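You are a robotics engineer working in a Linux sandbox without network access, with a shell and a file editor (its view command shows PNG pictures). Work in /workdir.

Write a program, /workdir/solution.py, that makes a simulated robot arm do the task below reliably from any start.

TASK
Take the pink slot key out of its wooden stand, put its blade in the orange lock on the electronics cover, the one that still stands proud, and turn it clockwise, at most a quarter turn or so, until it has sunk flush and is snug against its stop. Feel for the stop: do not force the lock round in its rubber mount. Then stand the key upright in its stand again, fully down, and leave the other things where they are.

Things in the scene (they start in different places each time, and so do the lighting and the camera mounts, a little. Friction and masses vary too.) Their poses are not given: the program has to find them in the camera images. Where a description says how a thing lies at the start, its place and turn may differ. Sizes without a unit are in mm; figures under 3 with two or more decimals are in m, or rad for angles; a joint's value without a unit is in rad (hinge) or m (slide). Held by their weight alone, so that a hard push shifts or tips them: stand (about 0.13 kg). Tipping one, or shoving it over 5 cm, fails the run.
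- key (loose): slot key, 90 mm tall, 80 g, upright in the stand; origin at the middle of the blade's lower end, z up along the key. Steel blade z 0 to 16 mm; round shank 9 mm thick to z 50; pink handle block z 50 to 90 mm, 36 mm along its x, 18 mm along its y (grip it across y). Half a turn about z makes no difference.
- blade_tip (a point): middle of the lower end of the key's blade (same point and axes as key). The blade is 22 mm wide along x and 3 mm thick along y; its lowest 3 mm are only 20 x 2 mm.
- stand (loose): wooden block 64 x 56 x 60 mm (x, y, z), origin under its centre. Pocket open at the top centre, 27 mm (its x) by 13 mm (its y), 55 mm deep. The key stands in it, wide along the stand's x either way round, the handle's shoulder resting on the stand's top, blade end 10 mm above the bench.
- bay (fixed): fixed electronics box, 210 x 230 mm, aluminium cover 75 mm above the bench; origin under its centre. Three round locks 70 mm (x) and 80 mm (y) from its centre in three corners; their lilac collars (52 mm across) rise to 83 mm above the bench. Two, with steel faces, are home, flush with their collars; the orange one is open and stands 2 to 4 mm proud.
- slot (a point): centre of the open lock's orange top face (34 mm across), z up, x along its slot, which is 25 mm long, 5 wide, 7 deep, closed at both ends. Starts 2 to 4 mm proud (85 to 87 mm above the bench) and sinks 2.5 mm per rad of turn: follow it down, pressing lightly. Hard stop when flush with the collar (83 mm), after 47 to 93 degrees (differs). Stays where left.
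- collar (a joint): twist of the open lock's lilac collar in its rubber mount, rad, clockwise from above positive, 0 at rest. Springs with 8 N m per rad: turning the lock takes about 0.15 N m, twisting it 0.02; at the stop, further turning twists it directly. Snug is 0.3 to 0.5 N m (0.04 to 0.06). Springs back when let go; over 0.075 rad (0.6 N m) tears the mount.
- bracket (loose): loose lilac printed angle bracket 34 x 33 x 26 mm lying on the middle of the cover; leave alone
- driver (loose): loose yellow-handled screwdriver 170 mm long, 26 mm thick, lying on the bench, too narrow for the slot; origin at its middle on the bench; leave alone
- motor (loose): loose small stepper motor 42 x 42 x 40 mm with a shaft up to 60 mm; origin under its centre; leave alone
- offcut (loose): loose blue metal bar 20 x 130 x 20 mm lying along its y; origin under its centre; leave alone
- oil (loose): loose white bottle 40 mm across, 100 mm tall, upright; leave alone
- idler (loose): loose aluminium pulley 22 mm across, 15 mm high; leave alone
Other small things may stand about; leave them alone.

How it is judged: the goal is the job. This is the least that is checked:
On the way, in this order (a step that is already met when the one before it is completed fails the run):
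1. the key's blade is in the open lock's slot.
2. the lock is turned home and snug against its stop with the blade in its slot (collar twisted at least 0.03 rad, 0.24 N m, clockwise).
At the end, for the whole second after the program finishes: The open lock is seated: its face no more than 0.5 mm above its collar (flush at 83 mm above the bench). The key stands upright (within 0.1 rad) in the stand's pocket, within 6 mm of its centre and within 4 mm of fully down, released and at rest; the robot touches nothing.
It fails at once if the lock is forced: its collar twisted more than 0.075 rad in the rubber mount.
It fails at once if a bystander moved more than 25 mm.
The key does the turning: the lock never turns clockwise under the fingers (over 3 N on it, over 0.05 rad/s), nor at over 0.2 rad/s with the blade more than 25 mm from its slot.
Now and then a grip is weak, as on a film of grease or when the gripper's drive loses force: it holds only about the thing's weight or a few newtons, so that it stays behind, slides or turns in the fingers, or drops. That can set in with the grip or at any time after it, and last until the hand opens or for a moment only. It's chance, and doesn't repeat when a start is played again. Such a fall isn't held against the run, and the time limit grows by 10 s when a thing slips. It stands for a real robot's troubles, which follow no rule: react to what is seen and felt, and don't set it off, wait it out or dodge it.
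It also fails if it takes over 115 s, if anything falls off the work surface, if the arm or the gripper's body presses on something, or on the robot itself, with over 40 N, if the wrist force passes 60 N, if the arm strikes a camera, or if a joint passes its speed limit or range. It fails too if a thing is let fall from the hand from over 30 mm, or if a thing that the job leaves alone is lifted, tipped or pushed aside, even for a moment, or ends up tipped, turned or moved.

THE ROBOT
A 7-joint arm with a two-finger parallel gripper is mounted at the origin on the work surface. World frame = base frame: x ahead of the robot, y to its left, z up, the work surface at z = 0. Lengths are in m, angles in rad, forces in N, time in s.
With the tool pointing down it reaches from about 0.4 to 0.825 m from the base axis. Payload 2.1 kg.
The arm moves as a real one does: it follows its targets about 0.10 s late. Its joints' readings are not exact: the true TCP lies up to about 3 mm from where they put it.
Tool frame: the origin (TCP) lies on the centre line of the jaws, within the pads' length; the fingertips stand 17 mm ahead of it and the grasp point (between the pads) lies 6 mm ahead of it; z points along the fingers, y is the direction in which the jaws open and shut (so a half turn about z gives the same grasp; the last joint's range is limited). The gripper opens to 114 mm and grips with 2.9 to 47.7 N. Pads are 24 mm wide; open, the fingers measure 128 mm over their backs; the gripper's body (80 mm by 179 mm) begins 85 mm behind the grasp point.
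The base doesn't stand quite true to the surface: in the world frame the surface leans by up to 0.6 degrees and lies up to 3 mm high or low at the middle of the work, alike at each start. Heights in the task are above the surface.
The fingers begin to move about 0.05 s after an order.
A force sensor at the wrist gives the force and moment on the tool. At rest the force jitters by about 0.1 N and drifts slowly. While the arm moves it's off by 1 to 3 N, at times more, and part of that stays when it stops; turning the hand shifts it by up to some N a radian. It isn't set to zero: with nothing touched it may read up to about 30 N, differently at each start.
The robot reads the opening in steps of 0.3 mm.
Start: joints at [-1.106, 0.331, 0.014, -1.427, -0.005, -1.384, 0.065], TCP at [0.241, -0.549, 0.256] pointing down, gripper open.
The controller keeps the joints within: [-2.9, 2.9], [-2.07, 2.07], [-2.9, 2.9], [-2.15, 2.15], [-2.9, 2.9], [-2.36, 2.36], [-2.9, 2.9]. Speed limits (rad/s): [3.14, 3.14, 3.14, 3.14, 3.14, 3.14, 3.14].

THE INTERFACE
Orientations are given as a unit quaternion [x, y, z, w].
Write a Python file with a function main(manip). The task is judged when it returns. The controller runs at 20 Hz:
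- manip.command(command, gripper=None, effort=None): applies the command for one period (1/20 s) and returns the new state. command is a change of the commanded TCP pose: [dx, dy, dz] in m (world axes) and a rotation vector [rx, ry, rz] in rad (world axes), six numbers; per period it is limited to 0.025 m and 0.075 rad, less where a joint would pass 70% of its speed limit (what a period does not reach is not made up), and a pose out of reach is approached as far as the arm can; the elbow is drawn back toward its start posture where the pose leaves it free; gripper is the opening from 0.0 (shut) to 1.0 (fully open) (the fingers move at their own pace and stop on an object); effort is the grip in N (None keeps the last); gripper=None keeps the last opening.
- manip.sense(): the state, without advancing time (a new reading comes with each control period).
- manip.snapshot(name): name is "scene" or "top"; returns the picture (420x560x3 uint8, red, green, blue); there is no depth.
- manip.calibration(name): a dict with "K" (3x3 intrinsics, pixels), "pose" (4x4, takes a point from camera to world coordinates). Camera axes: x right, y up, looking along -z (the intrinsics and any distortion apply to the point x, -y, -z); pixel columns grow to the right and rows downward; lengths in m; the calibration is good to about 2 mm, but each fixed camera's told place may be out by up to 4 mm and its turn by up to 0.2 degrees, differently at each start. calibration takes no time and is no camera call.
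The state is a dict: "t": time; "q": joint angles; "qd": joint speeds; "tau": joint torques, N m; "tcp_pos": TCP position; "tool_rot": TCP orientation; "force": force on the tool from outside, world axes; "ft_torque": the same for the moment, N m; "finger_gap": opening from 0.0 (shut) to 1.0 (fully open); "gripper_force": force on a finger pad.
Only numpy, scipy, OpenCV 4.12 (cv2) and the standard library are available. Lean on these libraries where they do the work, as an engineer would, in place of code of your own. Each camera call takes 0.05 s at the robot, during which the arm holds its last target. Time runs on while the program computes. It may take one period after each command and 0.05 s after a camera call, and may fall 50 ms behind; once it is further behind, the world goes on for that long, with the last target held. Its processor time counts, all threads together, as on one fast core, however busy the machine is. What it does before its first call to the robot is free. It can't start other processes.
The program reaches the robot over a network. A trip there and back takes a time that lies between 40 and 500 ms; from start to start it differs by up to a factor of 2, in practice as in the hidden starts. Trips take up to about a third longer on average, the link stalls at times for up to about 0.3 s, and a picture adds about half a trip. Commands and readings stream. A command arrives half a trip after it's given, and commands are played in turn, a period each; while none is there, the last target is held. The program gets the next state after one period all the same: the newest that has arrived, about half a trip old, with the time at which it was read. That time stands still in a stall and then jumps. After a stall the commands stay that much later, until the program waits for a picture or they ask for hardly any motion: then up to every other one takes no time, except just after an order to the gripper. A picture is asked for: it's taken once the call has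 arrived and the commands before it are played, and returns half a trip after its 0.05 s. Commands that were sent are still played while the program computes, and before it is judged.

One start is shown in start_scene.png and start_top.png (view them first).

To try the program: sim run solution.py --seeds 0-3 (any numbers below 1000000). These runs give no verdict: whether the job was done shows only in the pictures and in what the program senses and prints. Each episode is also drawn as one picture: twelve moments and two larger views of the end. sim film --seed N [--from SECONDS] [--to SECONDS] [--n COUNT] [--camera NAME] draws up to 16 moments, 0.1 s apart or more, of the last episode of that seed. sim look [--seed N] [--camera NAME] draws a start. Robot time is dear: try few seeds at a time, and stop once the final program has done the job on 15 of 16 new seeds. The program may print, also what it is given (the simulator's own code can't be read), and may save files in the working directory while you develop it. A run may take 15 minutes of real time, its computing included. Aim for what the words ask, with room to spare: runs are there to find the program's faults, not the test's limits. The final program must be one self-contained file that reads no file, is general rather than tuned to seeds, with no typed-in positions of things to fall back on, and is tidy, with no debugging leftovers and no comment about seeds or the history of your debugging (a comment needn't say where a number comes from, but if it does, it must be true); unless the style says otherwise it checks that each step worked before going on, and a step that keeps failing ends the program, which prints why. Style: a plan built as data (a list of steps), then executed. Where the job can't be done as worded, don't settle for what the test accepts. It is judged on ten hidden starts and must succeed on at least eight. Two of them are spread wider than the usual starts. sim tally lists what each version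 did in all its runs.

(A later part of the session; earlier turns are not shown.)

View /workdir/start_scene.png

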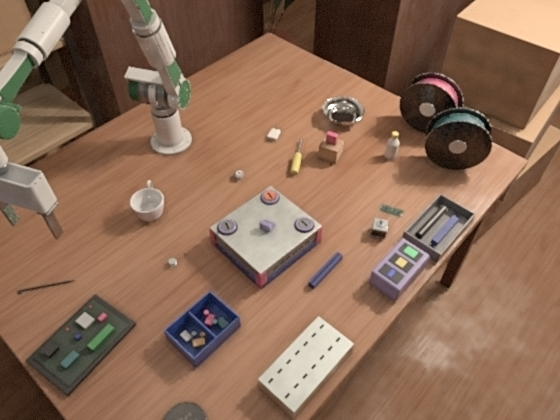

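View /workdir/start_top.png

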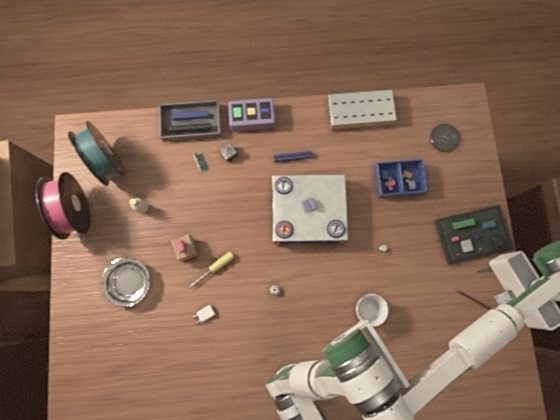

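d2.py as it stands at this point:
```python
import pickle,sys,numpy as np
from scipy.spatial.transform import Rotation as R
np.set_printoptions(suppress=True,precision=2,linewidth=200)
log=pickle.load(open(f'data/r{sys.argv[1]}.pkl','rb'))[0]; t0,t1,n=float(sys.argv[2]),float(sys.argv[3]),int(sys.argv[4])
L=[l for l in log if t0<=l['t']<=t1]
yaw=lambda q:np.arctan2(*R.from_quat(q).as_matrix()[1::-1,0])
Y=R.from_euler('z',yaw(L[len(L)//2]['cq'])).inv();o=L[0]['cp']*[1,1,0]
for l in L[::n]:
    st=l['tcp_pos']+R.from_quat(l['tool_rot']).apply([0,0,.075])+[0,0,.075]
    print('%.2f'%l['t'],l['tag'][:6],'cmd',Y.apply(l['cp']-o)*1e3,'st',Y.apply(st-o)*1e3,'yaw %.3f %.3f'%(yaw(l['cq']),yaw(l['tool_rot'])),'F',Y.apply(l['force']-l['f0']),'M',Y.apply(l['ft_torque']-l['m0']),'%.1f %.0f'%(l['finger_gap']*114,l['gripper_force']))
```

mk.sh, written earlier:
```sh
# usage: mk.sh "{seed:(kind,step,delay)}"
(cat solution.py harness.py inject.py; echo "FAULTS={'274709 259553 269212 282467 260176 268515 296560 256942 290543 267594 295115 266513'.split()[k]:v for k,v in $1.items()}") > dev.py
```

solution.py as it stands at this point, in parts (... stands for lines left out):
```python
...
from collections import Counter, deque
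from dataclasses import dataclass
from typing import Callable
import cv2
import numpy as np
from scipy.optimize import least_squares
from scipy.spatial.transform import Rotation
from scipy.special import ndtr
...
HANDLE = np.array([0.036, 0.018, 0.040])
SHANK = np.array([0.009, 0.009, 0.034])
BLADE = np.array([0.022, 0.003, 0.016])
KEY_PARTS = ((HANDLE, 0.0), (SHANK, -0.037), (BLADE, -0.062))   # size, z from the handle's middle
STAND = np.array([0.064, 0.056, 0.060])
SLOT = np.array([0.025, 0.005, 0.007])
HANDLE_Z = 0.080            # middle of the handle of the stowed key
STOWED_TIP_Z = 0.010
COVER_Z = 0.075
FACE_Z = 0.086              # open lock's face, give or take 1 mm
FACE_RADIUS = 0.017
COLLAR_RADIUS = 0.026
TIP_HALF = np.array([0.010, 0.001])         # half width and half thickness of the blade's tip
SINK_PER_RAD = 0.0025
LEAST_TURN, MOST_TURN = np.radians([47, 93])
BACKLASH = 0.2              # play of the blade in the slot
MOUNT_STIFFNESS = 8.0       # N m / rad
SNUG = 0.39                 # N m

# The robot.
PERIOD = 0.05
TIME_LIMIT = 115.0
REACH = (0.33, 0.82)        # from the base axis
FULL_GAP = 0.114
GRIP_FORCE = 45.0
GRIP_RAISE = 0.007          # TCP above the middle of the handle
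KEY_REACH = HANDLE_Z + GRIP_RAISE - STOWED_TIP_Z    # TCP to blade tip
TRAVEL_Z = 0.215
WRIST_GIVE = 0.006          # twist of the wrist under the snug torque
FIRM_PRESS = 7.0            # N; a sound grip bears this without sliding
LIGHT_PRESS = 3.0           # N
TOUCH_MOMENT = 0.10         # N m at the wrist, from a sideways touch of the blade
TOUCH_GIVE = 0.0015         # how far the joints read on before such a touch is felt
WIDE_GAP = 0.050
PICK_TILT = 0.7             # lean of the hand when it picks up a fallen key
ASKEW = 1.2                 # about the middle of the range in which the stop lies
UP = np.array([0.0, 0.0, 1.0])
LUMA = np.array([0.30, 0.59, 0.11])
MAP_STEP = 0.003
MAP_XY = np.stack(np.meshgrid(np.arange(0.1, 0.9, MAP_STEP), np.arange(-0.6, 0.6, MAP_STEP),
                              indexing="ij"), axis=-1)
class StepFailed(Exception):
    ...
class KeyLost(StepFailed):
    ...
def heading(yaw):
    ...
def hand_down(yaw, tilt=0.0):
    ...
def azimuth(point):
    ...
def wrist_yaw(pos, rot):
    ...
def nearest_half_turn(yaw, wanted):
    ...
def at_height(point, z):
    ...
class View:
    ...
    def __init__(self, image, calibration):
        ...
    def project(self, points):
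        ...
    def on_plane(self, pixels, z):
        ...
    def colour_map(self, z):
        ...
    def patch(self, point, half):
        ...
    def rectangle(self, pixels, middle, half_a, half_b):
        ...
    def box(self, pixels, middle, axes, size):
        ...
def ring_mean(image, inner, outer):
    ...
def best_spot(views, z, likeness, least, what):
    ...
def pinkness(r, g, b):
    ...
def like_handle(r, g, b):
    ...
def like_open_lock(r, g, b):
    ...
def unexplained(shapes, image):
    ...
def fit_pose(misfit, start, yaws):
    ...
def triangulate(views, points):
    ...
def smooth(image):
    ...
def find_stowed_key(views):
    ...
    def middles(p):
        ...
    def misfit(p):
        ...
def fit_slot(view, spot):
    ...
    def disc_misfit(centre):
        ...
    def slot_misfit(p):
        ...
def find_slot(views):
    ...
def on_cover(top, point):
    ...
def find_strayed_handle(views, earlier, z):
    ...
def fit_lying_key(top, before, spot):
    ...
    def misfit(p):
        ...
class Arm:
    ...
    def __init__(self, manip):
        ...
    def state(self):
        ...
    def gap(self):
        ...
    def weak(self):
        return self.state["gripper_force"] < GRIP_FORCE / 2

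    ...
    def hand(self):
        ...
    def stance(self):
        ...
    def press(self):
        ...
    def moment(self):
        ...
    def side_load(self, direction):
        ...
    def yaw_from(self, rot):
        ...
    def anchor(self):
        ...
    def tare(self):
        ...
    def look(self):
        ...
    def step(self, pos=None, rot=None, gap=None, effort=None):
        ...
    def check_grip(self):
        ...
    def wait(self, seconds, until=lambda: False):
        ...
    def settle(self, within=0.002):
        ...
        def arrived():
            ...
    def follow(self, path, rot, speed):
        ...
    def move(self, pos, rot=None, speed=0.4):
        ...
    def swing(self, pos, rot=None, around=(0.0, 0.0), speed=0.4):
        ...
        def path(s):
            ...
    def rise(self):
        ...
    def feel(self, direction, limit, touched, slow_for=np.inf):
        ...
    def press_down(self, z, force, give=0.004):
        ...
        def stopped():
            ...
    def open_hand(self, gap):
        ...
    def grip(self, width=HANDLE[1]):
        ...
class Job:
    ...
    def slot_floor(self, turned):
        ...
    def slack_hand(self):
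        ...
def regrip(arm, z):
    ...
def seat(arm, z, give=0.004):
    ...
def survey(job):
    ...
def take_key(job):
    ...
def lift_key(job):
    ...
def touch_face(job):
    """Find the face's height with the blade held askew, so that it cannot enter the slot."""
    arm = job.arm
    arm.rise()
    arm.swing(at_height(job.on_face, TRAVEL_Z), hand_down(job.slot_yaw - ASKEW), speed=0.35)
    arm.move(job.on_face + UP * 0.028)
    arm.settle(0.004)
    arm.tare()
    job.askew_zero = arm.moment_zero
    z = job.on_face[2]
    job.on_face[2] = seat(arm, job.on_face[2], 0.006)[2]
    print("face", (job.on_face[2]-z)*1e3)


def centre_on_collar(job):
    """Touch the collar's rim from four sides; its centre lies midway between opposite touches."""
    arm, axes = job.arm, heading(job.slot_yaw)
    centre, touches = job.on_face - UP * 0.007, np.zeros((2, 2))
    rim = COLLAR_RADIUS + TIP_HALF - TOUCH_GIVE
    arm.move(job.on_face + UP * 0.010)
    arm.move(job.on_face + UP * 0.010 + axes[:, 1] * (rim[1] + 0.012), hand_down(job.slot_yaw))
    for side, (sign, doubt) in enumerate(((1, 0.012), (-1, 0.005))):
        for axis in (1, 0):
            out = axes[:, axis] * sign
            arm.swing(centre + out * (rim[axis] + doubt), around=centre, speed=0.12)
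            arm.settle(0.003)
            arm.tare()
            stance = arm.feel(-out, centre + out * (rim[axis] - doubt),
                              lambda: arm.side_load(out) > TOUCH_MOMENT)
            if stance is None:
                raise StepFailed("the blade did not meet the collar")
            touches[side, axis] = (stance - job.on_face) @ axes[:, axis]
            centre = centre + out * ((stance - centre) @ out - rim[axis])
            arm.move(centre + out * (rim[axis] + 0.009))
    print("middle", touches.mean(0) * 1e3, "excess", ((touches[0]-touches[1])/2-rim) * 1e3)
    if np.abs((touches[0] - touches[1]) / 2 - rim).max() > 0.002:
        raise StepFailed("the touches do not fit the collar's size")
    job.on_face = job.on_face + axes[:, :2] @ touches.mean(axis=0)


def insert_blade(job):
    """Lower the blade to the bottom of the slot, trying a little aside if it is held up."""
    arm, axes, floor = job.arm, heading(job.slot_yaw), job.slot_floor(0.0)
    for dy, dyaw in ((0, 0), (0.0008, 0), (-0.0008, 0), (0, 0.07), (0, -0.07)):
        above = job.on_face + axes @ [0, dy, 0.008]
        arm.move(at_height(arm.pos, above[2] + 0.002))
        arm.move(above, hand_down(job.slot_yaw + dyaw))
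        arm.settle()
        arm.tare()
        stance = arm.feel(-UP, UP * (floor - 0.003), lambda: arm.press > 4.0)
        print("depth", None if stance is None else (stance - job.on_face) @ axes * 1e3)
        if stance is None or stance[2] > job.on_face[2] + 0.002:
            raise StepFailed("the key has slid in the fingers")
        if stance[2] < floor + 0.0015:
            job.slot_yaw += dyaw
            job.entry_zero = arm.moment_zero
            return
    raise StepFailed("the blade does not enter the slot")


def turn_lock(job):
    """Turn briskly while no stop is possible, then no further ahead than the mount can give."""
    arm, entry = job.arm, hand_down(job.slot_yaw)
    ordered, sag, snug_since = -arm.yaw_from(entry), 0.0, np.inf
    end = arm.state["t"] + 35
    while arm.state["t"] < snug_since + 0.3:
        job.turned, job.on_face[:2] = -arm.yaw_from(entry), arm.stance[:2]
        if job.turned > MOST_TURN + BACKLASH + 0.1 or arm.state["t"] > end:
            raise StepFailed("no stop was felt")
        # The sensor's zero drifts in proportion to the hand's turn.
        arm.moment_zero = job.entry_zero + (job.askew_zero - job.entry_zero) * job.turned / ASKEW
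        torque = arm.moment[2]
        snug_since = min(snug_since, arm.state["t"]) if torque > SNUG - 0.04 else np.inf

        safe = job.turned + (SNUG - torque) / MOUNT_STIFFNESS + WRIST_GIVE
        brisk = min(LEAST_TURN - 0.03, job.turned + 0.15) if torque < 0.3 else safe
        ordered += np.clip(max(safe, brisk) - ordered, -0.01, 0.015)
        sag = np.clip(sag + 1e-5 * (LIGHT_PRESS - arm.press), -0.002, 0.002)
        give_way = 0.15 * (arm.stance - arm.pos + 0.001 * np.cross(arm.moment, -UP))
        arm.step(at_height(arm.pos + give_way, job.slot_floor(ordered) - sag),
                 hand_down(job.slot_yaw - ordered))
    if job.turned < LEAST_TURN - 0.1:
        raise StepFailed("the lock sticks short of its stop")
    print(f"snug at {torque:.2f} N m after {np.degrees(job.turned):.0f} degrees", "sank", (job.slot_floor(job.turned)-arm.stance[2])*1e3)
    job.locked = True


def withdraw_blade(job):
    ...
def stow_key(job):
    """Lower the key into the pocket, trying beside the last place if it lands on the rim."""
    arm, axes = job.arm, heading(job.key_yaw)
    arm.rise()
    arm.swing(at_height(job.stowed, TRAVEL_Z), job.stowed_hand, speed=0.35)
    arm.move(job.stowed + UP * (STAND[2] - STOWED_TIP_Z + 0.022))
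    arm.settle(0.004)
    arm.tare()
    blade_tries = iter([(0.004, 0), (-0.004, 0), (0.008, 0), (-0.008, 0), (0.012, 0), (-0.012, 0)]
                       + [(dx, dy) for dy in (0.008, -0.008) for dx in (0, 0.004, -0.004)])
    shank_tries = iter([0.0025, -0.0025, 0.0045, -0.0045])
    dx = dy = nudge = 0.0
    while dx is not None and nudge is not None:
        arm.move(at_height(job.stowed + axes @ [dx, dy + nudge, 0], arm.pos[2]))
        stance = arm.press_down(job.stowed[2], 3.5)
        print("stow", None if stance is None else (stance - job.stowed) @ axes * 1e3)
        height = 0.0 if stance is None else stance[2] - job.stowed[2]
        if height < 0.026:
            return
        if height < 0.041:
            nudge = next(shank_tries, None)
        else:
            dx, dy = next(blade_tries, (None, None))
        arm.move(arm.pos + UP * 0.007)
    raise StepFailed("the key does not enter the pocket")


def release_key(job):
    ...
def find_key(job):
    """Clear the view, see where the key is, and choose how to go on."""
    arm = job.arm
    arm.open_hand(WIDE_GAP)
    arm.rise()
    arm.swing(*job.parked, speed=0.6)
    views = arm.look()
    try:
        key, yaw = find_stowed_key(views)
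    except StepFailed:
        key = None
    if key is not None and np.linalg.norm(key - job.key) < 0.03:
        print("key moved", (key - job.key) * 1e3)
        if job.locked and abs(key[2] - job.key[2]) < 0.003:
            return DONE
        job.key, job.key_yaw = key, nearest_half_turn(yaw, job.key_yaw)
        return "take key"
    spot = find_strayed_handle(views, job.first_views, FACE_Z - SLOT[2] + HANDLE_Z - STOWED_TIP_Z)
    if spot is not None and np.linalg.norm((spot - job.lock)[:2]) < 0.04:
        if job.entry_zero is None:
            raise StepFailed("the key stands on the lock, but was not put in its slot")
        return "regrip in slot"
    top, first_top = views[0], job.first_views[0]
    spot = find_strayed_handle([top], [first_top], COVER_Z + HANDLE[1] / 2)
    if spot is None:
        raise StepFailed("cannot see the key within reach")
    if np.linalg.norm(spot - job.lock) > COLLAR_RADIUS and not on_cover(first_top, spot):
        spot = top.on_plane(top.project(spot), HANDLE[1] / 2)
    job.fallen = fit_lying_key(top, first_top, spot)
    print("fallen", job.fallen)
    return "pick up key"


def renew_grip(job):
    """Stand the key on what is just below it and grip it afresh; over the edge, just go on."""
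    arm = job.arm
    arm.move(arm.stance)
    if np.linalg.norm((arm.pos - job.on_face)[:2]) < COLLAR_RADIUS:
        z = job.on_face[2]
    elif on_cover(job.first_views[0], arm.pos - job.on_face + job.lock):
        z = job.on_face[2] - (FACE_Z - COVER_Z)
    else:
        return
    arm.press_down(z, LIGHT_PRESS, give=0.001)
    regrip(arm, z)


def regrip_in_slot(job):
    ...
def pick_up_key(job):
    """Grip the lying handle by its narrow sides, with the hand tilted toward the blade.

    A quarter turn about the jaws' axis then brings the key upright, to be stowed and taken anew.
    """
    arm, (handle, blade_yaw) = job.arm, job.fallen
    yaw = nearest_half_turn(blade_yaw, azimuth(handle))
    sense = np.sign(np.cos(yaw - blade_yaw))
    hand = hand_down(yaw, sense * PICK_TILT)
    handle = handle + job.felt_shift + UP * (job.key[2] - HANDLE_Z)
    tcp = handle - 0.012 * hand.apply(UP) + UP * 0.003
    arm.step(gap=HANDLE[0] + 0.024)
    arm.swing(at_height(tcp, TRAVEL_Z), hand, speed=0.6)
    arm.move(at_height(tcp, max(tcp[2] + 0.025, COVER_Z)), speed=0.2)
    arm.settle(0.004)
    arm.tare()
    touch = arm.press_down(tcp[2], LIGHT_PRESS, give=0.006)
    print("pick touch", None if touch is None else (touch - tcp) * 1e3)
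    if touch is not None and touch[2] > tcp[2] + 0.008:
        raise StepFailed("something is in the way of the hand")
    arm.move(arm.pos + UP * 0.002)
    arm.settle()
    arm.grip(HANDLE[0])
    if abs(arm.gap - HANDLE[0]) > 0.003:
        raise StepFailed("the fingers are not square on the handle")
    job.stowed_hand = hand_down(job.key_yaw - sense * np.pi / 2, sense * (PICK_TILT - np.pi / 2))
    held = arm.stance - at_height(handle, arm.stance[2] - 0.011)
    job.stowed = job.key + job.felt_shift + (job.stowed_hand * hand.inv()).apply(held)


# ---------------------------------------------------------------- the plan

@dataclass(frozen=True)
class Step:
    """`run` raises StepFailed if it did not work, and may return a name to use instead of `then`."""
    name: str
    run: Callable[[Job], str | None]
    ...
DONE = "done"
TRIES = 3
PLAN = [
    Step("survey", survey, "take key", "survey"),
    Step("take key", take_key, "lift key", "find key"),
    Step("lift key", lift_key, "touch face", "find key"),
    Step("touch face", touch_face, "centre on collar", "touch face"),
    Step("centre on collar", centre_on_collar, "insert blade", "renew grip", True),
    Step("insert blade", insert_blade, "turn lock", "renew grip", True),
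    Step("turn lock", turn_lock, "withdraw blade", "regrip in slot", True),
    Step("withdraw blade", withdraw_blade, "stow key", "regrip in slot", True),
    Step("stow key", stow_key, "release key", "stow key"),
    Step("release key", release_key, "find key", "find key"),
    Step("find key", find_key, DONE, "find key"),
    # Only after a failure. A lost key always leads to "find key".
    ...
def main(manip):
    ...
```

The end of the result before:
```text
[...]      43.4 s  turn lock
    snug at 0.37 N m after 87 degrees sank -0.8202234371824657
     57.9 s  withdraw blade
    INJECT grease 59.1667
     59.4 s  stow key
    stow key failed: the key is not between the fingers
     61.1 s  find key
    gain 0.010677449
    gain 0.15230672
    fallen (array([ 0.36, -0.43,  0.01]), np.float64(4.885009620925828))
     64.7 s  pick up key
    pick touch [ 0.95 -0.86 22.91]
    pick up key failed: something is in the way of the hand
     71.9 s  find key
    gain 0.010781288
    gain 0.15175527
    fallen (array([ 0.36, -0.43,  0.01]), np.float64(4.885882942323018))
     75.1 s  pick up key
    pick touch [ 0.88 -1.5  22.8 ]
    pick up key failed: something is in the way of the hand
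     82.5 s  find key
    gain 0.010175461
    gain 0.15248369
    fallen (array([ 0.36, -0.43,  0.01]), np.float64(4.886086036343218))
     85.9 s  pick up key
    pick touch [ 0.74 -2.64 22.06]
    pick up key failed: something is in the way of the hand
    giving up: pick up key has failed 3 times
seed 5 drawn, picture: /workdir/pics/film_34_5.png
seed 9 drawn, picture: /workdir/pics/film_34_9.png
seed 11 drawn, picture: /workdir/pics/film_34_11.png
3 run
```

```bash
cd /workdir; python3 d2.py 267594 15 23.5 4;  python3 d2.py 266513 58 61.2 2; sim film --seed 11 --from 58.8 --to 62.2 --n 12
```

```text
15.01 touch  cmd [  0.     0.   198.73] st [  0.87   1.37 216.6 ] yaw -1.041 -1.037 F [ 3.47  1.65 -0.6 ] M [0.04 0.06 0.04] 18.1 28
15.22 touch  cmd [  0.    0.  194.5] st [  0.97   0.06 213.05] yaw -1.041 -1.044 F [ 4.21  0.08 -0.05] M [0.06 0.07 0.05] 18.1 28
15.42 touch  cmd [  0.    0.  194.5] st [  0.2    0.35 202.41] yaw -1.041 -1.042 F [ 4.   -0.22 -1.31] M [0.05 0.06 0.05] 18.1 28
15.62 touch  cmd [  0.    0.  194.5] st [ -0.06   0.17 195.4 ] yaw -1.041 -1.042 F [ 4.16  0.47 -0.22] M [0.05 0.05 0.04] 18.1 28
15.83 touch  cmd [  0.    0.  194.5] st [  0.04   0.11 194.2 ] yaw -1.041 -1.041 F [ 4.02  0.35 -0.02] M [0.05 0.05 0.04] 18.1 28
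16.03 touch  cmd [  0.    0.  190.1] st [ -0.07  -0.09 193.35] yaw -1.041 -1.041 F [-0.01 -0.25 -0.25] M [-0.01  0.01  0.01] 18.1 28
16.20 touch  cmd [  0.    0.  185.7] st [  0.02   0.   194.01] yaw -1.041 -1.041 F [-0.16 -0.44 -0.2 ] M [-0.01  0.    0.01] 18.1 28
16.43 touch  cmd [  0.     0.   183.61] st [  0.05   0.13 190.8 ] yaw -1.041 -1.041 F [-0.41 -0.22 -0.31] M [-0.    0.01  0.01] 18.1 28
16.63 touch  cmd [  0.     0.   179.24] st [  0.11   0.29 187.44] yaw -1.041 -1.041 F [ 0.05 -0.31 -0.66] M [-0.01 -0.    0.01] 18.1 28
16.83 touch  cmd [  0.     0.   177.03] st [  0.22   0.42 185.25] yaw -1.041 -1.041 F [ 0.26 -0.    0.05] M [0.   0.   0.01] 18.1 28
17.02 touch  cmd [  0.     0.   175.48] st [  0.05   0.16 180.65] yaw -1.041 -1.041 F [ 0.17 -0.24 -0.54] M [-0. -0.  0.] 18.1 28
17.23 touch  cmd [  0.     0.   174.28] st [  0.04   0.07 177.5 ] yaw -1.041 -1.041 F [-0.04 -0.37 -0.68] M [-0.    0.    0.01] 18.1 28
17.43 touch  cmd [  0.     0.   173.08] st [ -0.05  -0.08 175.75] yaw -1.041 -1.041 F [ 0.29 -0.48  0.06] M [0.   0.   0.01] 18.1 28
17.62 touch  cmd [  0.     0.   171.88] st [ -0.04  -0.08 174.64] yaw -1.041 -1.041 F [ 0.09 -0.14 -0.01] M [0.01 0.   0.01] 18.1 28
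17.77 touch  cmd [  0.     0.   170.68] st [ -0.05  -0.09 173.74] yaw -1.041 -1.041 F [ 0.31 -0.17  0.48] M [0.02 0.01 0.  ] 18.1 28
18.02 touch  cmd [  0.     0.   169.48] st [ -0.03  -0.07 172.32] yaw -1.041 -1.041 F [ 0.02  0.03 -0.03] M [0.01 0.01 0.01] 18.1 28
18.23 touch  cmd [  0.     0.   168.28] st [ -0.01  -0.03 171.19] yaw -1.041 -1.041 F [-0.12 -0.2   0.22] M [ 0.   -0.01  0.01] 18.1 28
18.43 touch  cmd [  0.     0.   167.08] st [ -0.02  -0.02 169.89] yaw -1.041 -1.041 F [ 0.2  -0.64 -0.12] M [0. 0. 0.] 18.1 28
18.61 touch  cmd [  0.     0.   165.88] st [ -0.01  -0.02 168.78] yaw -1.041 -1.041 F [-0.11 -0.04 -0.35] M [ 0.   -0.01  0.  ] 18.1 28
18.78 touch  cmd [  0.     0.   164.68] st [ -0.01  -0.02 167.72] yaw -1.041 -1.041 F [ 0.35 -0.12 -0.24] M [-0.   -0.    0.01] 18.1 28
19.03 touch  cmd [  0.     0.   163.48] st [ -0.01  -0.01 166.22] yaw -1.041 -1.041 F [ 0.13 -0.28 -0.12] M [0.   0.   0.01] 18.1 28
19.20 touch  cmd [  0.     0.   162.28] st [ -0.01  -0.01 165.22] yaw -1.041 -1.041 F [-0.01 -0.46  0.03] M [-0.    0.01  0.01] 18.1 28
19.43 touch  cmd [  0.     0.   161.08] st [  0.    -0.01 164.1 ] yaw -1.041 -1.041 F [ 0.02 -0.03  1.21] M [-0.01  0.04 -0.  ] 18.1 28
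19.62 touch  cmd [  0.     0.   159.88] st [  0.36  -0.   163.61] yaw -1.041 -1.041 F [-0.13 -0.6   3.13] M [-0.02  0.   -0.  ] 18.1 28
19.77 touch  cmd [  0.     0.   158.68] st [  0.24  -0.   162.29] yaw -1.041 -1.041 F [0.02 0.02 3.41] M [-0.02 -0.01  0.01] 18.1 28
19.97 touch  cmd [  0.     0.   157.48] st [  0.09  -0.01 160.8 ] yaw -1.041 -1.041 F [-0.03 -0.44  3.09] M [-0.02 -0.01  0.01] 18.1 28
20.23 touch  cmd [  0.     0.   161.96] st [  0.    -0.01 159.1 ] yaw -1.041 -1.041 F [ 0.08 -0.27  2.94] M [-0.02 -0.01  0.01] 18.1 28
20.43 touch  cmd [  0.    0.  166.5] st [ -0.02  -0.01 157.83] yaw -1.041 -1.041 F [-0.09 -0.21  3.11] M [-0.01 -0.01  0.01] 18.1 28
20.61 touch  cmd [  0.    0.  166.5] st [ -1.21  -1.63 157.8 ] yaw -1.041 -1.041 F [ 0.34  0.76 -0.14] M [ 0.03 -0.02 -0.  ] 18.1 28
20.82 touch  cmd [  0.    0.  166.5] st [ -0.78  -1.07 163.74] yaw -1.041 -1.041 F [-0.22  0.17  0.37] M [ 0.04 -0.01  0.  ] 18.1 2
21.02 touch  cmd [  0.    0.  166.5] st [ -0.2   -0.27 166.12] yaw -1.041 -1.041 F [ 0.45 -0.1   0.11] M [ 0.   -0.    0.01] 27.9 0
21.22 touch  cmd [  0.    0.  166.5] st [ -0.07  -0.07 166.6 ] yaw -1.041 -1.041 F [ 0.17 -0.21 -0.22] M [-0.01 -0.    0.  ] 27.9 0
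21.43 touch  cmd [  0.    0.  166.5] st [ -0.     0.02 166.77] yaw -1.041 -1.041 F [-0.26 -0.14  0.13] M [-0.01  0.   -0.  ] 28.1 0
21.62 touch  cmd [  0.    0.  166.5] st [  0.05   0.1  166.85] yaw -1.041 -1.041 F [-0.25  0.04 -0.06] M [-0.01 -0.   -0.  ] 28.1 0
21.82 touch  cmd [  0.    0.  166.5] st [  0.11   0.21 166.95] yaw -1.041 -1.041 F [-0.2   0.24  0.09] M [-0. -0.  0.] 25.3 0
22.02 touch  cmd [  0.    0.  166.5] st [  0.19   0.29 167.02] yaw -1.041 -1.041 F [-0.23  0.1   0.2 ] M [-0.01 -0.01  0.  ] 21.2 0
22.23 touch  cmd [  0.    0.  166.5] st [  0.23   0.33 167.08] yaw -1.041 -1.041 F [-0.5  -0.07 -0.11] M [-0.02 -0.01  0.  ] 17.8 37
22.41 touch  cmd [  0.    0.  165.3] st [  0.25   0.39 167.09] yaw -1.041 -1.041 F [-0.6   0.13 -0.2 ] M [-0.03  0.   -0.  ] 17.8 45
22.62 touch  cmd [  0.    0.  164.1] st [  0.25   0.51 167.11] yaw -1.041 -1.041 F [-0.37  0.02 -0.49] M [-0.01 -0.    0.  ] 17.8 45
22.82 touch  cmd [  0.    0.  162.9] st [  0.34   0.61 167.03] yaw -1.041 -1.041 F [-0.46 -0.09  2.06] M [-0.    0.04  0.  ] 17.8 45
23.00 touch  cmd [  0.    0.  161.7] st [  0.33   0.6  166.87] yaw -1.041 -1.041 F [-0.74  0.13  6.85] M [0.01 0.07 0.01] 17.8 45
23.20 centre cmd [  0.    0.  168.3] st [  0.32   0.59 166.79] yaw -1.041 -1.040 F [-0.33 -0.17  9.09] M [ 0.01  0.08 -0.  ] 17.8 45
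23.43 centre cmd [  0.     0.   175.37] st [  0.36   0.65 166.68] yaw -1.041 -1.040 F [-1.07 -0.54 12.58] M [-0.18  0.22  0.01] 17.8 45
58.05 withdr cmd [  0.     0.   153.25] st [  0.     0.04 153.23] yaw -2.438 -2.513 F [ 0.04 -3.64  6.52] M [-0.03  0.01  0.39] 17.8 45
58.15 withdr cmd [  0.     0.03 153.24] st [  0.01   0.04 153.23] yaw -2.396 -2.515 F [-0.11 -3.8   6.61] M [-0.03  0.02  0.39] 17.8 45
58.27 withdr cmd [  0.     0.03 153.24] st [  0.08   0.06 153.22] yaw -2.396 -2.517 F [ 0.08 -3.62  6.61] M [-0.03  0.    0.39] 17.8 45
58.36 withdr cmd [  0.     0.03 153.24] st [  0.08   0.02 153.22] yaw -2.396 -2.510 F [-0.35 -3.21  6.97] M [-0.02  0.01  0.35] 17.8 45
58.47 withdr cmd [  0.     0.03 153.24] st [  0.11  -0.27 153.18] yaw -2.396 -2.459 F [-1.12 -4.29  7.76] M [-0.04  0.04  0.15] 17.8 45
58.53 withdr cmd [  0.     0.03 153.24] st [  0.12  -0.4  153.14] yaw -2.396 -2.426 F [ 0.14 -3.19  9.09] M [-0.22  0.04  0.08] 17.8 45
58.64 withdr cmd [  0.     0.03 153.13] st [  0.15  -0.49 153.13] yaw -2.396 -2.408 F [ 0.24 -3.7   9.6 ] M [-0.24  0.06  0.04] 17.8 45
58.77 withdr cmd [  0.     0.03 153.73] st [  0.16  -0.5  153.13] yaw -2.396 -2.406 F [ 0.22 -3.35  9.46] M [-0.24  0.05  0.03] 17.8 45
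58.81 withdr cmd [  0.     0.03 155.39] st [  0.16  -0.5  153.13] yaw -2.396 -2.405 F [ 0.1  -3.66  9.32] M [-0.24  0.05  0.04] 17.8 45
58.93 withdr cmd [  0.     0.03 157.8 ] st [  0.16  -0.5  153.13] yaw -2.396 -2.405 F [ 0.32 -3.58  9.3 ] M [-0.24  0.06  0.03] 17.8 45
59.05 withdr cmd [  0.     0.03 160.47] st [  0.16  -0.5  153.13] yaw -2.396 -2.405 F [ 0.39 -3.56  9.57] M [-0.24  0.06  0.03] 17.8 45
59.17 withdr cmd [  0.     0.03 162.87] st [  0.16  -0.54 153.24] yaw -2.396 -2.405 F [ 0.45 -2.92  5.55] M [-0.02  0.03  0.04] 17.8 45
59.27 withdr cmd [  0.     0.03 164.54] st [  0.15  -0.55 153.51] yaw -2.396 -2.403 F [ 0.38 -3.21  0.1 ] M [-0.01 -0.02  0.04] 17.8 45
59.36 withdr cmd [  0.     0.03 165.13] st [  0.33  -0.8  155.02] yaw -2.396 -2.401 F [ 0.06 -1.08 -0.26] M [0.55 0.06 0.05] 17.8 45
59.45 stow k cmd [  0.     0.03 167.29] st [  0.38  -1.33 158.21] yaw -2.396 -2.400 F [ 0.21 -1.82  0.36] M [0.41 0.03 0.01] 17.8 45
59.52 stow k cmd [  0.     0.03 173.38] st [  0.41  -1.73 160.39] yaw -2.396 -2.399 F [ 0.2  -2.78  0.45] M [0.07 0.01 0.01] 17.8 45
59.64 stow k cmd [  0.     0.03 182.36] st [  0.83  -3.82 163.28] yaw -2.396 -2.398 F [ 0.8  -3.32  1.06] M [-0.02 -0.01  0.01] 19.0 45
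59.75 stow k cmd [  0.     0.03 192.67] st [  0.28  -1.   164.79] yaw -2.396 -2.398 F [ 1.07 -3.67  1.32] M [-0.   -0.01  0.01] 19.2 45
59.86 stow k cmd [  0.     0.03 202.53] st [ -0.02   0.1  167.34] yaw -2.396 -2.397 F [ 0.76 -3.03  1.14] M [-0.02 -0.01  0.02] 19.2 45
59.95 stow k cmd [  0.     0.03 210.24] st [  0.04   0.02 172.66] yaw -2.396 -2.396 F [ 0.79 -2.08  0.76] M [-0.01 -0.01  0.02] 19.2 45
60.04 stow k cmd [  0.     0.03 214.46] st [  0.03   0.15 180.63] yaw -2.396 -2.396 F [ 0.55 -2.24  0.76] M [-0.01 -0.02  0.02] 19.2 45
60.15 stow k cmd [ -0.25   0.02 215.  ] st [ -0.     0.28 191.7 ] yaw -2.394 -2.396 F [ 0.66 -3.21  0.57] M [ 0.   -0.01  0.01] 19.2 45
60.27 stow k cmd [ -2.28  -0.02 215.  ] st [ -0.02   0.39 203.15] yaw -2.383 -2.396 F [-0.59 -3.07  0.68] M [-0.03 -0.01  0.02] 19.2 45
60.36 stow k cmd [ -6.33  -0.14 215.  ] st [ -0.01   0.3  209.69] yaw -2.361 -2.396 F [ 0.38 -2.41  0.62] M [-0.01 -0.    0.02] 19.2 45
60.45 stow k cmd [-12.35  -0.39 215.  ] st [  0.     0.3  213.93] yaw -2.327 -2.396 F [ 0.13 -3.34  1.26] M [-0.   -0.02  0.01] 19.2 45
60.54 stow k cmd [-20.31  -0.83 215.  ] st [ -0.09   0.12 215.17] yaw -2.283 -2.396 F [ 0.31 -2.95  1.04] M [-0.01 -0.01  0.01] 19.2 45
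60.67 stow k cmd [-30.13  -1.56 215.  ] st [ -1.08  -0.04 215.16] yaw -2.229 -2.386 F [ 0.23 -3.19  1.24] M [-0.01 -0.01  0.01] 19.2 45
60.76 stow k cmd [-41.73  -2.7  215.  ] st [ -2.68  -0.06 215.22] yaw -2.165 -2.371 F [-0.01 -3.06  0.26] M [-0.01 -0.02  0.01] 19.2 45
60.87 stow k cmd [-54.98  -4.37 215.  ] st [ -7.9   -0.18 215.39] yaw -2.092 -2.339 F [-0.26 -3.02  0.29] M [-0.01 -0.02  0.01] 19.2 45
60.96 stow k cmd [-69.76  -6.68 215.  ] st [-16.44  -0.59 215.51] yaw -2.010 -2.298 F [ 1.43 -3.01  0.64] M [-0.01 -0.02  0.01] 19.2 45
61.07 stow k cmd [-85.91  -9.77 215.  ] st [-29.66  -1.39 215.7 ] yaw -1.921 -2.235 F [ 0.19 -3.62  1.25] M [-0.   -0.03  0.02] 17.5 45
picture: /workdir/pics/part_2_11.png
```

View /workdir/pics/part_2_11.png

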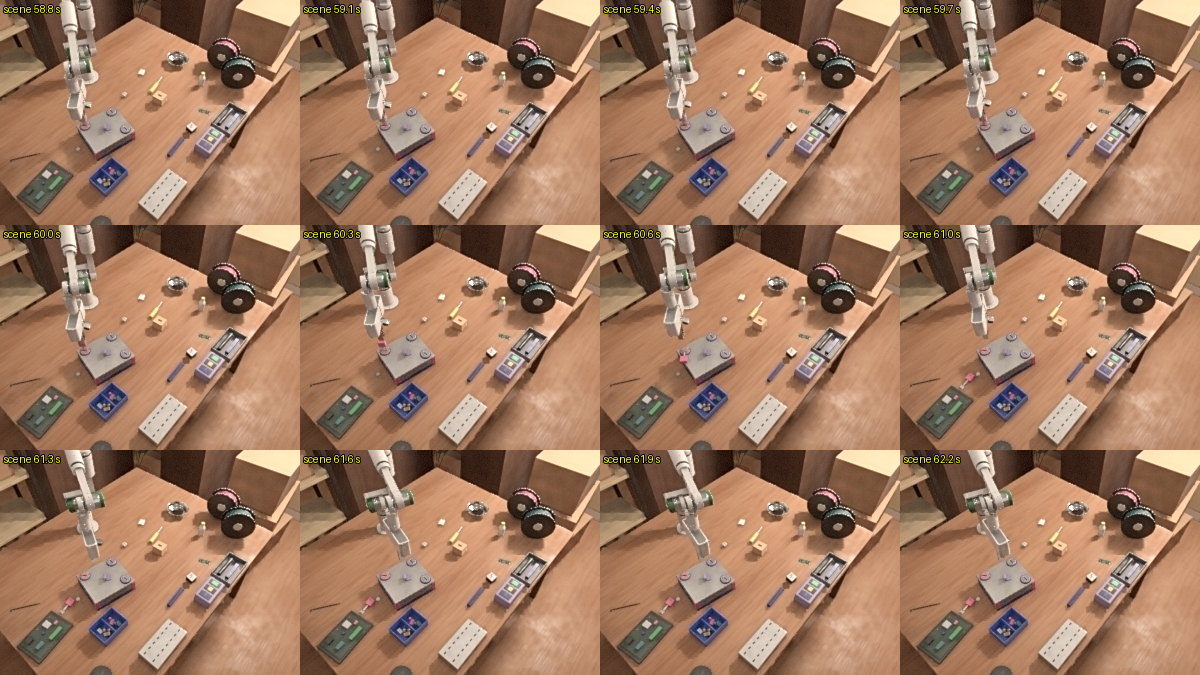

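```bash
cd /workdir; python3 - <<'E'
import re
s=open('solution.py').read()
def rep(a,b,n=1):
    global s
    assert a in s,a
    s=s.replace(a,b,n)
rep('["gripper_force"] < GRIP_FORCE / 2','["gripper_force"] < 0.8 * GRIP_FORCE')
for t in ('gain','shift','face','middle','depth','stow','key moved','fallen','pick touch'):
    s,n=re.subn(r' *print\("%s",.*\n'%t,'',s); assert n==1,t
rep(''', "sank", (job.slot_floor(job.turned)-arm.stance[2])*1e3)''',')')
rep('''    z = job.on_face[2]
    job.on_face[2] = seat''','''    job.on_face[2] = seat''')
rep('''        if job.locked and abs(key[2] - job.key[2]) < 0.003:
''','''        print("the key is in its stand,", np.round(1000 * (key - job.key), 1), "mm from where it was")
        if job.locked and abs(key[2] - job.key[2]) < 0.003:
''')
rep("iter([0.0025, -0.0025, 0.0045, -0.0045])","iter([0.0015, -0.0015, 0.003, -0.003, 0.0045, -0.0045])")
rep('''        if height < 0.041:
            nudge = next(shank_tries, None)
        else:
            dx, dy = next(blade_tries, (None, None))
        arm.move(arm.pos + UP * 0.007)
''','''        if height < 0.041:      # the blade is in, and the shank is on the rim
            nudge = next(shank_tries, None)
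        else:
            dx, dy = next(blade_tries, (None, None))
        print("the key is held up at the pocket's rim")
        arm.move(arm.pos + UP * 0.008)
''')
rep('''        stance = arm.press_down(job.stowed[2], 3.5)
''','''        arm.settle(0.003)
        stance = arm.press_down(job.stowed[2], LIGHT_PRESS)
''')
rep('''    arm.move(job.stowed + UP * (STAND[2] - STOWED_TIP_Z + 0.022))
    arm.settle(0.004)
    arm.tare()
''','''    arm.move(job.stowed + UP * (STAND[2] - STOWED_TIP_Z + 0.022))
''')
rep('''        arm.settle(0.003)
        stance = arm.press_down(job.stowed[2], LIGHT''','''        arm.settle(0.003)
        arm.tare()
        stance = arm.press_down(job.stowed[2], LIGHT''')
rep('''        if stance[2] < floor + 0.0015:
            job.slot_yaw += dyaw
            job.entry_zero = arm.moment_zero
            return
''','''        if stance[2] < floor + 0.0015:
            job.slot_yaw += dyaw
            job.entry_zero = arm.moment_zero
            return
        print("the blade is held up in the slot's mouth")
''')
a=s.index("    handle = handle + job.felt_shift"); b=s.index("# ---------------------------------------------------------------- the plan")
s=s[:a]+'''    handle = handle + job.felt_shift + UP * (job.key[2] - HANDLE_Z)
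    above_handle = FINGER_CORNER @ [np.cos(PICK_TILT), np.sin(PICK_TILT)] - HANDLE[1] / 2
    tcp = at_height(handle - 0.012 * hand.apply(UP), handle[2] + above_handle)
    arm.step(gap=HANDLE[0] + 0.024)
    arm.swing(at_height(tcp, TRAVEL_Z), hand, speed=0.6)
    arm.move(at_height(tcp, max(tcp[2] + 0.025, COVER_Z)), speed=0.2)
    arm.settle(0.004)
    arm.tare()
    touch = arm.press_down(tcp[2], LIGHT_PRESS, give=0.005)
    if touch is not None:
        if touch[2] > tcp[2] + 0.008:
            raise StepFailed("something is in the way of the hand")
        handle[2] = touch[2] - above_handle
    arm.move(arm.pos + UP * 0.002)
    arm.settle()
    arm.grip(HANDLE[0])
    if abs(arm.gap - HANDLE[0]) > 0.003:
        raise StepFailed("the fingers are not square on the handle")
    job.stowed_hand = hand_down(job.key_yaw - sense * np.pi / 2, sense * (PICK_TILT - np.pi / 2))
    upright = job.stowed_hand * hand.inv()
    job.stowed = job.key + job.felt_shift + upright.apply(arm.stance - handle)


'''+s[b:]
rep("GRIP_FORCE = 45.0\n","FINGER_CORNER = np.array([0.017, 0.012])    # ahead of the TCP, and to its side\nGRIP_FORCE = 45.0\n")
open('solution.py','w').write(s)
E
sh mk.sh "{5:('drop','touch face',0.9),9:('drop','stow key',0.2),1:('grease','withdraw blade',0.6)}"; sim run dev.py --seeds 5,9,1; sed -n '15,75p' solution.py
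```

```text
seed 5: stopped at 115.01 s: out of time (115.01 s, 1.02 s of it while the program computed)
  peaks (forces smoothed over 0.04 s; joint_speed as a share of its limit): {'wrist_N': 16.77, 'joint_speed': 0.8}
  printed:
    log 268515
      0.0 s  survey
      0.0 s  take key
     13.2 s  lift key
     15.0 s  touch face
    INJECT drop 15.8167
    touch face failed: the key is not between the fingers
     16.6 s  find key
     20.3 s  pick up key
     34.9 s  stow key
    the key is held up at the pocket's rim
    the key is held up at the pocket's rim
     52.7 s  release key
     56.6 s  take key
     65.2 s  lift key
     67.0 s  touch face
     73.9 s  centre on collar
     92.7 s  insert blade
     97.8 s  turn lock
    snug at 0.38 N m after 62 degrees
    109.7 s  withdraw blade
    112.0 s  stow key
seed 9: ran (106.07 s, 1.27 s of it while the program computed)
  peaks (forces smoothed over 0.04 s; joint_speed as a share of its limit): {'wrist_N': 15.66, 'joint_speed': 0.48}
  printed:
    log 267594
      0.0 s  survey
      0.0 s  take key
    the grip is weak or the key has slid: gripping it again
    the grip is weak or the key has slid: gripping it again
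     18.2 s  lift key
     19.9 s  touch face
     26.8 s  centre on collar
     43.5 s  insert blade
     48.4 s  turn lock
    snug at 0.37 N m after 77 degrees
     60.6 s  withdraw blade
     63.0 s  stow key
    INJECT drop 63.0833
    stow key failed: the key is not between the fingers
     63.9 s  find key
     67.2 s  pick up key
     79.1 s  stow key
    the key is held up at the pocket's rim
    the key is held up at the pocket's rim
     96.0 s  release key
     97.5 s  find key
    the key is in its stand, [-1.5 -0.3 -0.2] mm from where it was
    done: the lock is snug and the key is in its stand
seed 1: ran (87.87 s, 1.25 s of it while the program computed)
  peaks (forces smoothed over 0.04 s; joint_speed as a share of its limit): {'wrist_N': 13.22, 'joint_speed': 0.6}
  printed:
    log 259553
      0.0 s  survey
      0.0 s  take key
      9.9 s  lift key
     11.7 s  touch face
     18.4 s  centre on collar
     34.6 s  insert blade
     39.4 s  turn lock
    snug at 0.37 N m after 73 degrees
     51.6 s  withdraw blade
    INJECT grease 52.1583
     53.1 s  stow key
    stow key failed: the key is not between the fingers
     54.0 s  find key
     58.4 s  pick up key
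     68.2 s  stow key
     78.4 s  release key
     79.8 s  find key
    the key is in its stand, [-0.5  0.3  0.1] mm from where it was
    done: the lock is snug and the key is in its stand
seed 1 drawn, picture: /workdir/pics/film_37_1.png
seed 5 drawn, picture: /workdir/pics/film_37_5.png
seed 9 drawn, picture: /workdir/pics/film_37_9.png
3 run
from scipy.special import ndtr

cv2.setNumThreads(1)

# The things (m, rad); heights are above the bench.
HANDLE = np.array([0.036, 0.018, 0.040])
SHANK = np.array([0.009, 0.009, 0.034])
BLADE = np.array([0.022, 0.003, 0.016])
KEY_PARTS = ((HANDLE, 0.0), (SHANK, -0.037), (BLADE, -0.062))   # size, z from the handle's middle
STAND = np.array([0.064, 0.056, 0.060])
SLOT = np.array([0.025, 0.005, 0.007])
HANDLE_Z = 0.080            # middle of the handle of the stowed key
STOWED_TIP_Z = 0.010
COVER_Z = 0.075
FACE_Z = 0.086              # open lock's face, give or take 1 mm
FACE_RADIUS = 0.017
COLLAR_RADIUS = 0.026
TIP_HALF = np.array([0.010, 0.001])         # half width and half thickness of the blade's tip
SINK_PER_RAD = 0.0025
LEAST_TURN, MOST_TURN = np.radians([47, 93])
BACKLASH = 0.2              # play of the blade in the slot
MOUNT_STIFFNESS = 8.0       # N m / rad
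SNUG = 0.39                 # N m

# The robot.
PERIOD = 0.05
TIME_LIMIT = 115.0
REACH = (0.33, 0.82)        # from the base axis
FULL_GAP = 0.114
FINGER_CORNER = np.array([0.017, 0.012])    # ahead of the TCP, and to its side
GRIP_FORCE = 45.0
GRIP_RAISE = 0.007          # TCP above the middle of the handle
KEY_REACH = HANDLE_Z + GRIP_RAISE - STOWED_TIP_Z    # TCP to blade tip
TRAVEL_Z = 0.215
WRIST_GIVE = 0.006          # twist of the wrist under the snug torque
FIRM_PRESS = 7.0            # N; a sound grip bears this without sliding
LIGHT_PRESS = 3.0           # N
TOUCH_MOMENT = 0.10         # N m at the wrist, from a sideways touch of the blade
TOUCH_GIVE = 0.0015         # how far the joints read on before such a touch is felt
WIDE_GAP = 0.050
PICK_TILT = 0.7             # lean of the hand when it picks up a fallen key
ASKEW = 1.2                 # about the middle of the range in which the stop lies

UP = np.array([0.0, 0.0, 1.0])
LUMA = np.array([0.30, 0.59, 0.11])
MAP_STEP = 0.003
MAP_XY = np.stack(np.meshgrid(np.arange(0.1, 0.9, MAP_STEP), np.arange(-0.6, 0.6, MAP_STEP),
                              indexing="ij"), axis=-1)


class StepFailed(Exception):
    """A step did not work."""


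class KeyLost(StepFailed):
    """The fingers have closed on nothing."""


def heading(yaw):
    """Matrix whose columns are the axes of an upright thing turned by yaw."""
    return Rotation.from_rotvec(UP * yaw).as_matrix()
```

```bash
cd /workdir; python3 d2.py 267594 8.5 18.4 3
```

```text
8.53 take k cmd [ 0.   0.  90.5] st [ 0.43 -0.04 90.77] yaw 0.384 0.384 F [-0.29  0.24  0.14] M [-0.   -0.01  0.  ] 33.0 0
8.68 take k cmd [ 0.   0.  90.5] st [ 0.43 -0.04 90.77] yaw 0.384 0.384 F [-0.17  0.2   0.06] M [-0.   -0.01  0.  ] 30.7 0
8.82 take k cmd [ 0.   0.  90.5] st [ 0.43 -0.04 90.77] yaw 0.384 0.384 F [-0.13  0.36  0.05] M [ 0. -0. -0.] 28.7 0
8.96 take k cmd [ 0.   0.  90.5] st [ 0.43 -0.04 90.78] yaw 0.384 0.384 F [-0.06  0.42  0.03] M [ 0.01  0.   -0.  ] 26.7 0
9.12 take k cmd [ 0.   0.  90.5] st [ 0.43 -0.04 90.78] yaw 0.384 0.384 F [0.05 0.28 0.17] M [ 0.   -0.01  0.  ] 24.1 0
9.26 take k cmd [ 0.   0.  90.5] st [ 0.43 -0.04 90.78] yaw 0.384 0.384 F [0.07 0.33 0.01] M [0. 0. 0.] 22.1 0
9.44 take k cmd [ 0.   0.  90.5] st [ 0.44 -0.04 90.78] yaw 0.384 0.384 F [-0.15  0.17 -0.05] M [ 0.01 -0.   -0.  ] 19.2 0
9.57 take k cmd [ 0.   0.  90.5] st [ 0.48  0.1  90.78] yaw 0.384 0.384 F [-0.28  0.24  0.17] M [ 0.03 -0.    0.  ] 18.1 8
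9.73 take k cmd [ 0.   0.  90.5] st [ 0.48  0.1  90.79] yaw 0.384 0.384 F [0.02 0.32 0.26] M [ 0.03 -0.01 -0.  ] 18.1 8
9.88 take k cmd [ 0.   0.  90.5] st [ 0.42 -0.17 90.77] yaw 0.384 0.384 F [-0.04 -0.06  0.24] M [0.   0.   0.01] 19.0 0
10.04 take k cmd [ 0.   0.  90.5] st [ 0.44 -0.13 90.78] yaw 0.384 0.384 F [ 0.01  0.3  -0.04] M [-0.   -0.01  0.  ] 17.8 45
10.18 take k cmd [ 0.   0.  89.6] st [ 0.46 -0.15 90.79] yaw 0.384 0.384 F [-0.08  0.25 -0.03] M [-0.01 -0.    0.01] 18.1 4
10.34 take k cmd [ 0.   0.  88.7] st [ 0.46 -0.14 90.79] yaw 0.384 0.384 F [-0.05  0.25  0.24] M [-0.02 -0.    0.  ] 18.1 2
10.49 take k cmd [ 0.   0.  87.8] st [ 0.35 -0.14 90.6 ] yaw 0.384 0.384 F [-0.02  0.35  0.26] M [-0.03 -0.02  0.  ] 18.1 2
10.60 take k cmd [ 0.   0.  86.9] st [ 0.52 -0.14 90.13] yaw 0.384 0.384 F [-0.06  0.27  0.25] M [-0.02  0.01  0.01] 18.1 2
10.77 take k cmd [ 0.  0. 86.] st [ 1.   -0.14 89.42] yaw 0.384 0.384 F [-0.3  -0.02  0.57] M [-0.03  0.01  0.  ] 18.1 2
10.92 take k cmd [ 0.   0.  85.1] st [ 1.4  -0.14 88.79] yaw 0.384 0.384 F [ 0.01 -0.02  0.36] M [-0.04  0.02 -0.  ] 18.1 2
11.08 take k cmd [ 0.   0.  84.2] st [ 1.74 -0.11 88.01] yaw 0.384 0.384 F [-0.08  0.35  0.56] M [-0.04 -0.01  0.  ] 18.1 2
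11.23 take k cmd [ 0.   0.  83.3] st [ 0.9   0.01 86.6 ] yaw 0.384 0.384 F [ 0.16 -0.05  0.22] M [-0.04 -0.01  0.  ] 18.1 2
11.36 take k cmd [ 0.    0.   88.04] st [ 0.39  0.02 85.57] yaw 0.384 0.384 F [-0.21 -0.28  0.41] M [-0.04  0.    0.  ] 18.1 2
11.53 take k cmd [ 0.    0.   90.78] st [ 0.    0.03 84.34] yaw 0.384 0.384 F [ 0.23 -0.2   0.53] M [-0.04 -0.01  0.01] 18.1 2
11.68 take k cmd [ 0.    0.   90.78] st [-1.16  0.18 84.  ] yaw 0.384 0.384 F [-1.    0.33 -0.39] M [-0.01 -0.03  0.  ] 18.1 2
11.82 take k cmd [ 0.    0.   90.78] st [-3.53  0.39 84.64] yaw 0.384 0.384 F [-0.45  0.51 -0.49] M [-0.  0.  0.] 18.1 2
11.93 take k cmd [ 0.    0.   90.78] st [-2.47  0.34 87.42] yaw 0.384 0.384 F [-0.31  0.26  0.02] M [ 0.02 -0.01  0.  ] 18.7 0
12.10 take k cmd [ 0.    0.   90.78] st [-1.08  0.01 89.79] yaw 0.384 0.384 F [-0.11  0.47 -0.13] M [ 0.   -0.01  0.  ] 27.6 0
12.27 take k cmd [ 0.    0.   90.78] st [-0.56 -0.03 90.6 ] yaw 0.384 0.384 F [0.13 0.18 0.04] M [ 0.   -0.01 -0.  ] 27.9 0
12.38 take k cmd [ 0.    0.   90.78] st [-0.39 -0.04 90.84] yaw 0.384 0.384 F [0.34 0.51 0.15] M [-0.   -0.01 -0.  ] 28.1 0
12.59 take k cmd [ 0.    0.   90.78] st [-0.25 -0.04 91.05] yaw 0.384 0.384 F [-0.14 -0.1   0.17] M [0.01 0.   0.01] 28.1 0
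12.72 take k cmd [ 0.    0.   90.78] st [-0.19 -0.04 91.18] yaw 0.384 0.384 F [-0.37 -0.07  0.14] M [-0.    0.01  0.  ] 28.1 0
12.89 take k cmd [ 0.    0.   90.78] st [-0.14 -0.04 91.28] yaw 0.384 0.384 F [-0.24 -0.16  0.2 ] M [0.01 0.01 0.01] 27.3 0
13.04 take k cmd [ 0.    0.   90.78] st [-0.12 -0.04 91.34] yaw 0.384 0.384 F [-0.41 -0.14  0.04] M [0.01 0.   0.01] 25.0 0
13.18 take k cmd [ 0.    0.   90.78] st [-0.09 -0.04 91.41] yaw 0.384 0.384 F [-0.19 -0.32  0.22] M [-0.    0.    0.01] 22.1 0
13.33 take k cmd [ 0.    0.   90.78] st [-0.06 -0.04 91.49] yaw 0.384 0.384 F [-0.41 -0.43 -0.01] M [0.   0.   0.01] 19.2 0
13.47 take k cmd [ 0.    0.   90.78] st [-0.08  0.05 91.51] yaw 0.384 0.384 F [-0.32 -0.13 -0.38] M [ 0.   -0.02  0.01] 18.1 8
13.62 take k cmd [ 0.    0.   90.18] st [-0.15 -0.02 91.53] yaw 0.384 0.384 F [-0.4  -0.15 -0.2 ] M [ 0.02 -0.02  0.01] 17.8 33
13.78 take k cmd [ 0.    0.   89.28] st [-0.21 -0.03 91.54] yaw 0.384 0.384 F [-0.33 -0.06 -0.48] M [ 0.   -0.01  0.  ] 18.1 30
13.93 take k cmd [ 0.    0.   88.38] st [-0.14 -0.04 91.64] yaw 0.384 0.384 F [-0.42 -0.36 -1.  ] M [ 0.   -0.01  0.  ] 18.1 30
14.08 take k cmd [ 0.    0.   87.48] st [-0.05 -0.08 91.52] yaw 0.384 0.384 F [-0.29  0.36  1.02] M [0.03 0.03 0.01] 18.1 30
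14.21 take k cmd [ 0.    0.   86.58] st [-0.06 -0.09 91.43] yaw 0.384 0.384 F [-0.49 -0.06  2.64] M [0.03 0.02 0.01] 18.1 30
14.37 take k cmd [ 0.    0.   85.68] st [ 0.08 -0.09 90.25] yaw 0.384 0.384 F [-0.13  0.01  2.37] M [0.02 0.02 0.  ] 18.1 30
14.53 take k cmd [ 0.    0.   84.78] st [ 0.41 -0.08 89.01] yaw 0.384 0.384 F [-0.24  0.01  2.62] M [0.03 0.11 0.01] 18.1 30
14.68 take k cmd [ 0.    0.   83.88] st [ 1.11 -0.08 87.85] yaw 0.384 0.384 F [-0.53 -0.06  2.85] M [0.03 0.02 0.  ] 18.1 30
14.82 take k cmd [ 0.    0.   82.98] st [ 1.27 -0.08 86.48] yaw 0.384 0.384 F [-0.58  0.24  2.97] M [ 0.02  0.01 -0.  ] 18.1 30
14.97 take k cmd [ 0.    0.   87.97] st [ 1.38 -0.08 85.27] yaw 0.384 0.384 F [0.13 0.21 2.85] M [ 0.02  0.02 -0.  ] 18.1 30
15.14 take k cmd [ 0.    0.   90.78] st [ 1.4  -0.08 84.06] yaw 0.384 0.384 F [0.6  0.23 3.18] M [ 0.01 -0.05  0.  ] 18.1 30
15.28 take k cmd [ 0.    0.   90.78] st [ 0.05 -0.04 83.69] yaw 0.384 0.385 F [ 0.61 -0.16  1.11] M [-0.01 -0.14  0.  ] 18.1 30
15.43 take k cmd [ 0.    0.   90.78] st [-3.54  0.24 83.82] yaw 0.384 0.385 F [ 0.2   0.23 -1.52] M [ 0.   -0.05 -0.01] 18.1 30
15.58 take k cmd [ 0.    0.   90.78] st [-2.52  0.07 87.64] yaw 0.384 0.385 F [-0.24  0.32  0.58] M [ 0.   -0.01  0.  ] 22.4 0
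15.72 take k cmd [ 0.    0.   90.78] st [-1.22 -0.02 89.57] yaw 0.384 0.385 F [-0.37 -0.12  0.06] M [0.   0.   0.01] 27.6 0
15.83 take k cmd [ 0.    0.   90.78] st [-0.69 -0.05 90.35] yaw 0.384 0.384 F [-0.18  0.12  0.48] M [-0.    0.   -0.01] 27.9 0
16.04 take k cmd [ 0.    0.   90.78] st [-0.28 -0.   90.89] yaw 0.384 0.384 F [-0.23 -0.12  0.  ] M [ 0.   -0.01  0.  ] 28.1 0
16.18 take k cmd [ 0.    0.   90.78] st [-0.19 -0.01 91.  ] yaw 0.384 0.384 F [-0.16  0.07 -0.17] M [-0.  0.  0.] 28.1 0
16.27 take k cmd [ 0.    0.   90.78] st [-0.16 -0.01 91.04] yaw 0.384 0.384 F [-0.16  0.08  0.09] M [ 0.   -0.01  0.  ] 28.1 0
16.48 take k cmd [ 0.    0.   90.78] st [-0.12 -0.02 91.09] yaw 0.384 0.384 F [-0.21  0.24  0.06] M [-0. -0.  0.] 27.9 0
16.64 take k cmd [ 0.    0.   90.78] st [-0.11 -0.02 91.11] yaw 0.384 0.384 F [-0.38  0.05 -0.26] M [-0. -0.  0.] 25.3 0
16.79 take k cmd [ 0.    0.   90.78] st [-0.1  -0.02 91.14] yaw 0.384 0.384 F [-0.31 -0.03 -0.1 ] M [0.01 0.01 0.01] 22.1 0
16.88 take k cmd [ 0.    0.   90.78] st [-0.09 -0.02 91.15] yaw 0.384 0.384 F [-0.29 -0.1  -0.19] M [ 0.01 -0.01  0.01] 20.7 0
17.07 take k cmd [ 0.    0.   90.78] st [-0.07  0.06 91.17] yaw 0.384 0.384 F [-0.32 -0.11 -0.2 ] M [-0.01 -0.01  0.  ] 18.1 8
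17.24 take k cmd [ 0.    0.   90.18] st [-0.07  0.04 91.17] yaw 0.384 0.384 F [-0.08 -0.13 -0.35] M [ 0.   -0.02  0.01] 17.8 45
17.39 take k cmd [ 0.    0.   89.28] st [-0.06  0.04 91.17] yaw 0.384 0.384 F [-0.23 -0.06 -0.52] M [ 0.01 -0.02  0.  ] 17.8 45
17.53 take k cmd [ 0.    0.   88.38] st [-0.09  0.03 91.17] yaw 0.384 0.384 F [-0.06 -0.15 -0.48] M [ 0.01 -0.03  0.01] 17.8 45
17.68 take k cmd [ 0.    0.   87.48] st [-0.09  0.02 91.17] yaw 0.384 0.384 F [-0.41 -0.04 -0.29] M [0.02 0.02 0.  ] 17.8 45
17.77 take k cmd [ 0.    0.   86.58] st [-0.01 -0.05 91.18] yaw 0.384 0.384 F [-0.44 -0.25  0.01] M [0.02 0.03 0.01] 17.8 45
17.98 take k cmd [ 0.    0.   85.68] st [ 0.07 -0.12 91.15] yaw 0.384 0.384 F [-0.11  0.26  1.25] M [0.03 0.03 0.  ] 17.8 45
18.08 take k cmd [ 0.    0.   85.11] st [ 0.45 -0.24 91.09] yaw 0.384 0.382 F [-1.49  0.    5.67] M [0.03 0.31 0.  ] 17.8 45
18.28 lift k cmd [ 0.   -0.   91.32] st [ 0.73 -0.33 91.04] yaw 0.384 0.381 F [-2.48  0.64  9.67] M [0.09 0.61 0.  ] 17.8 45
```

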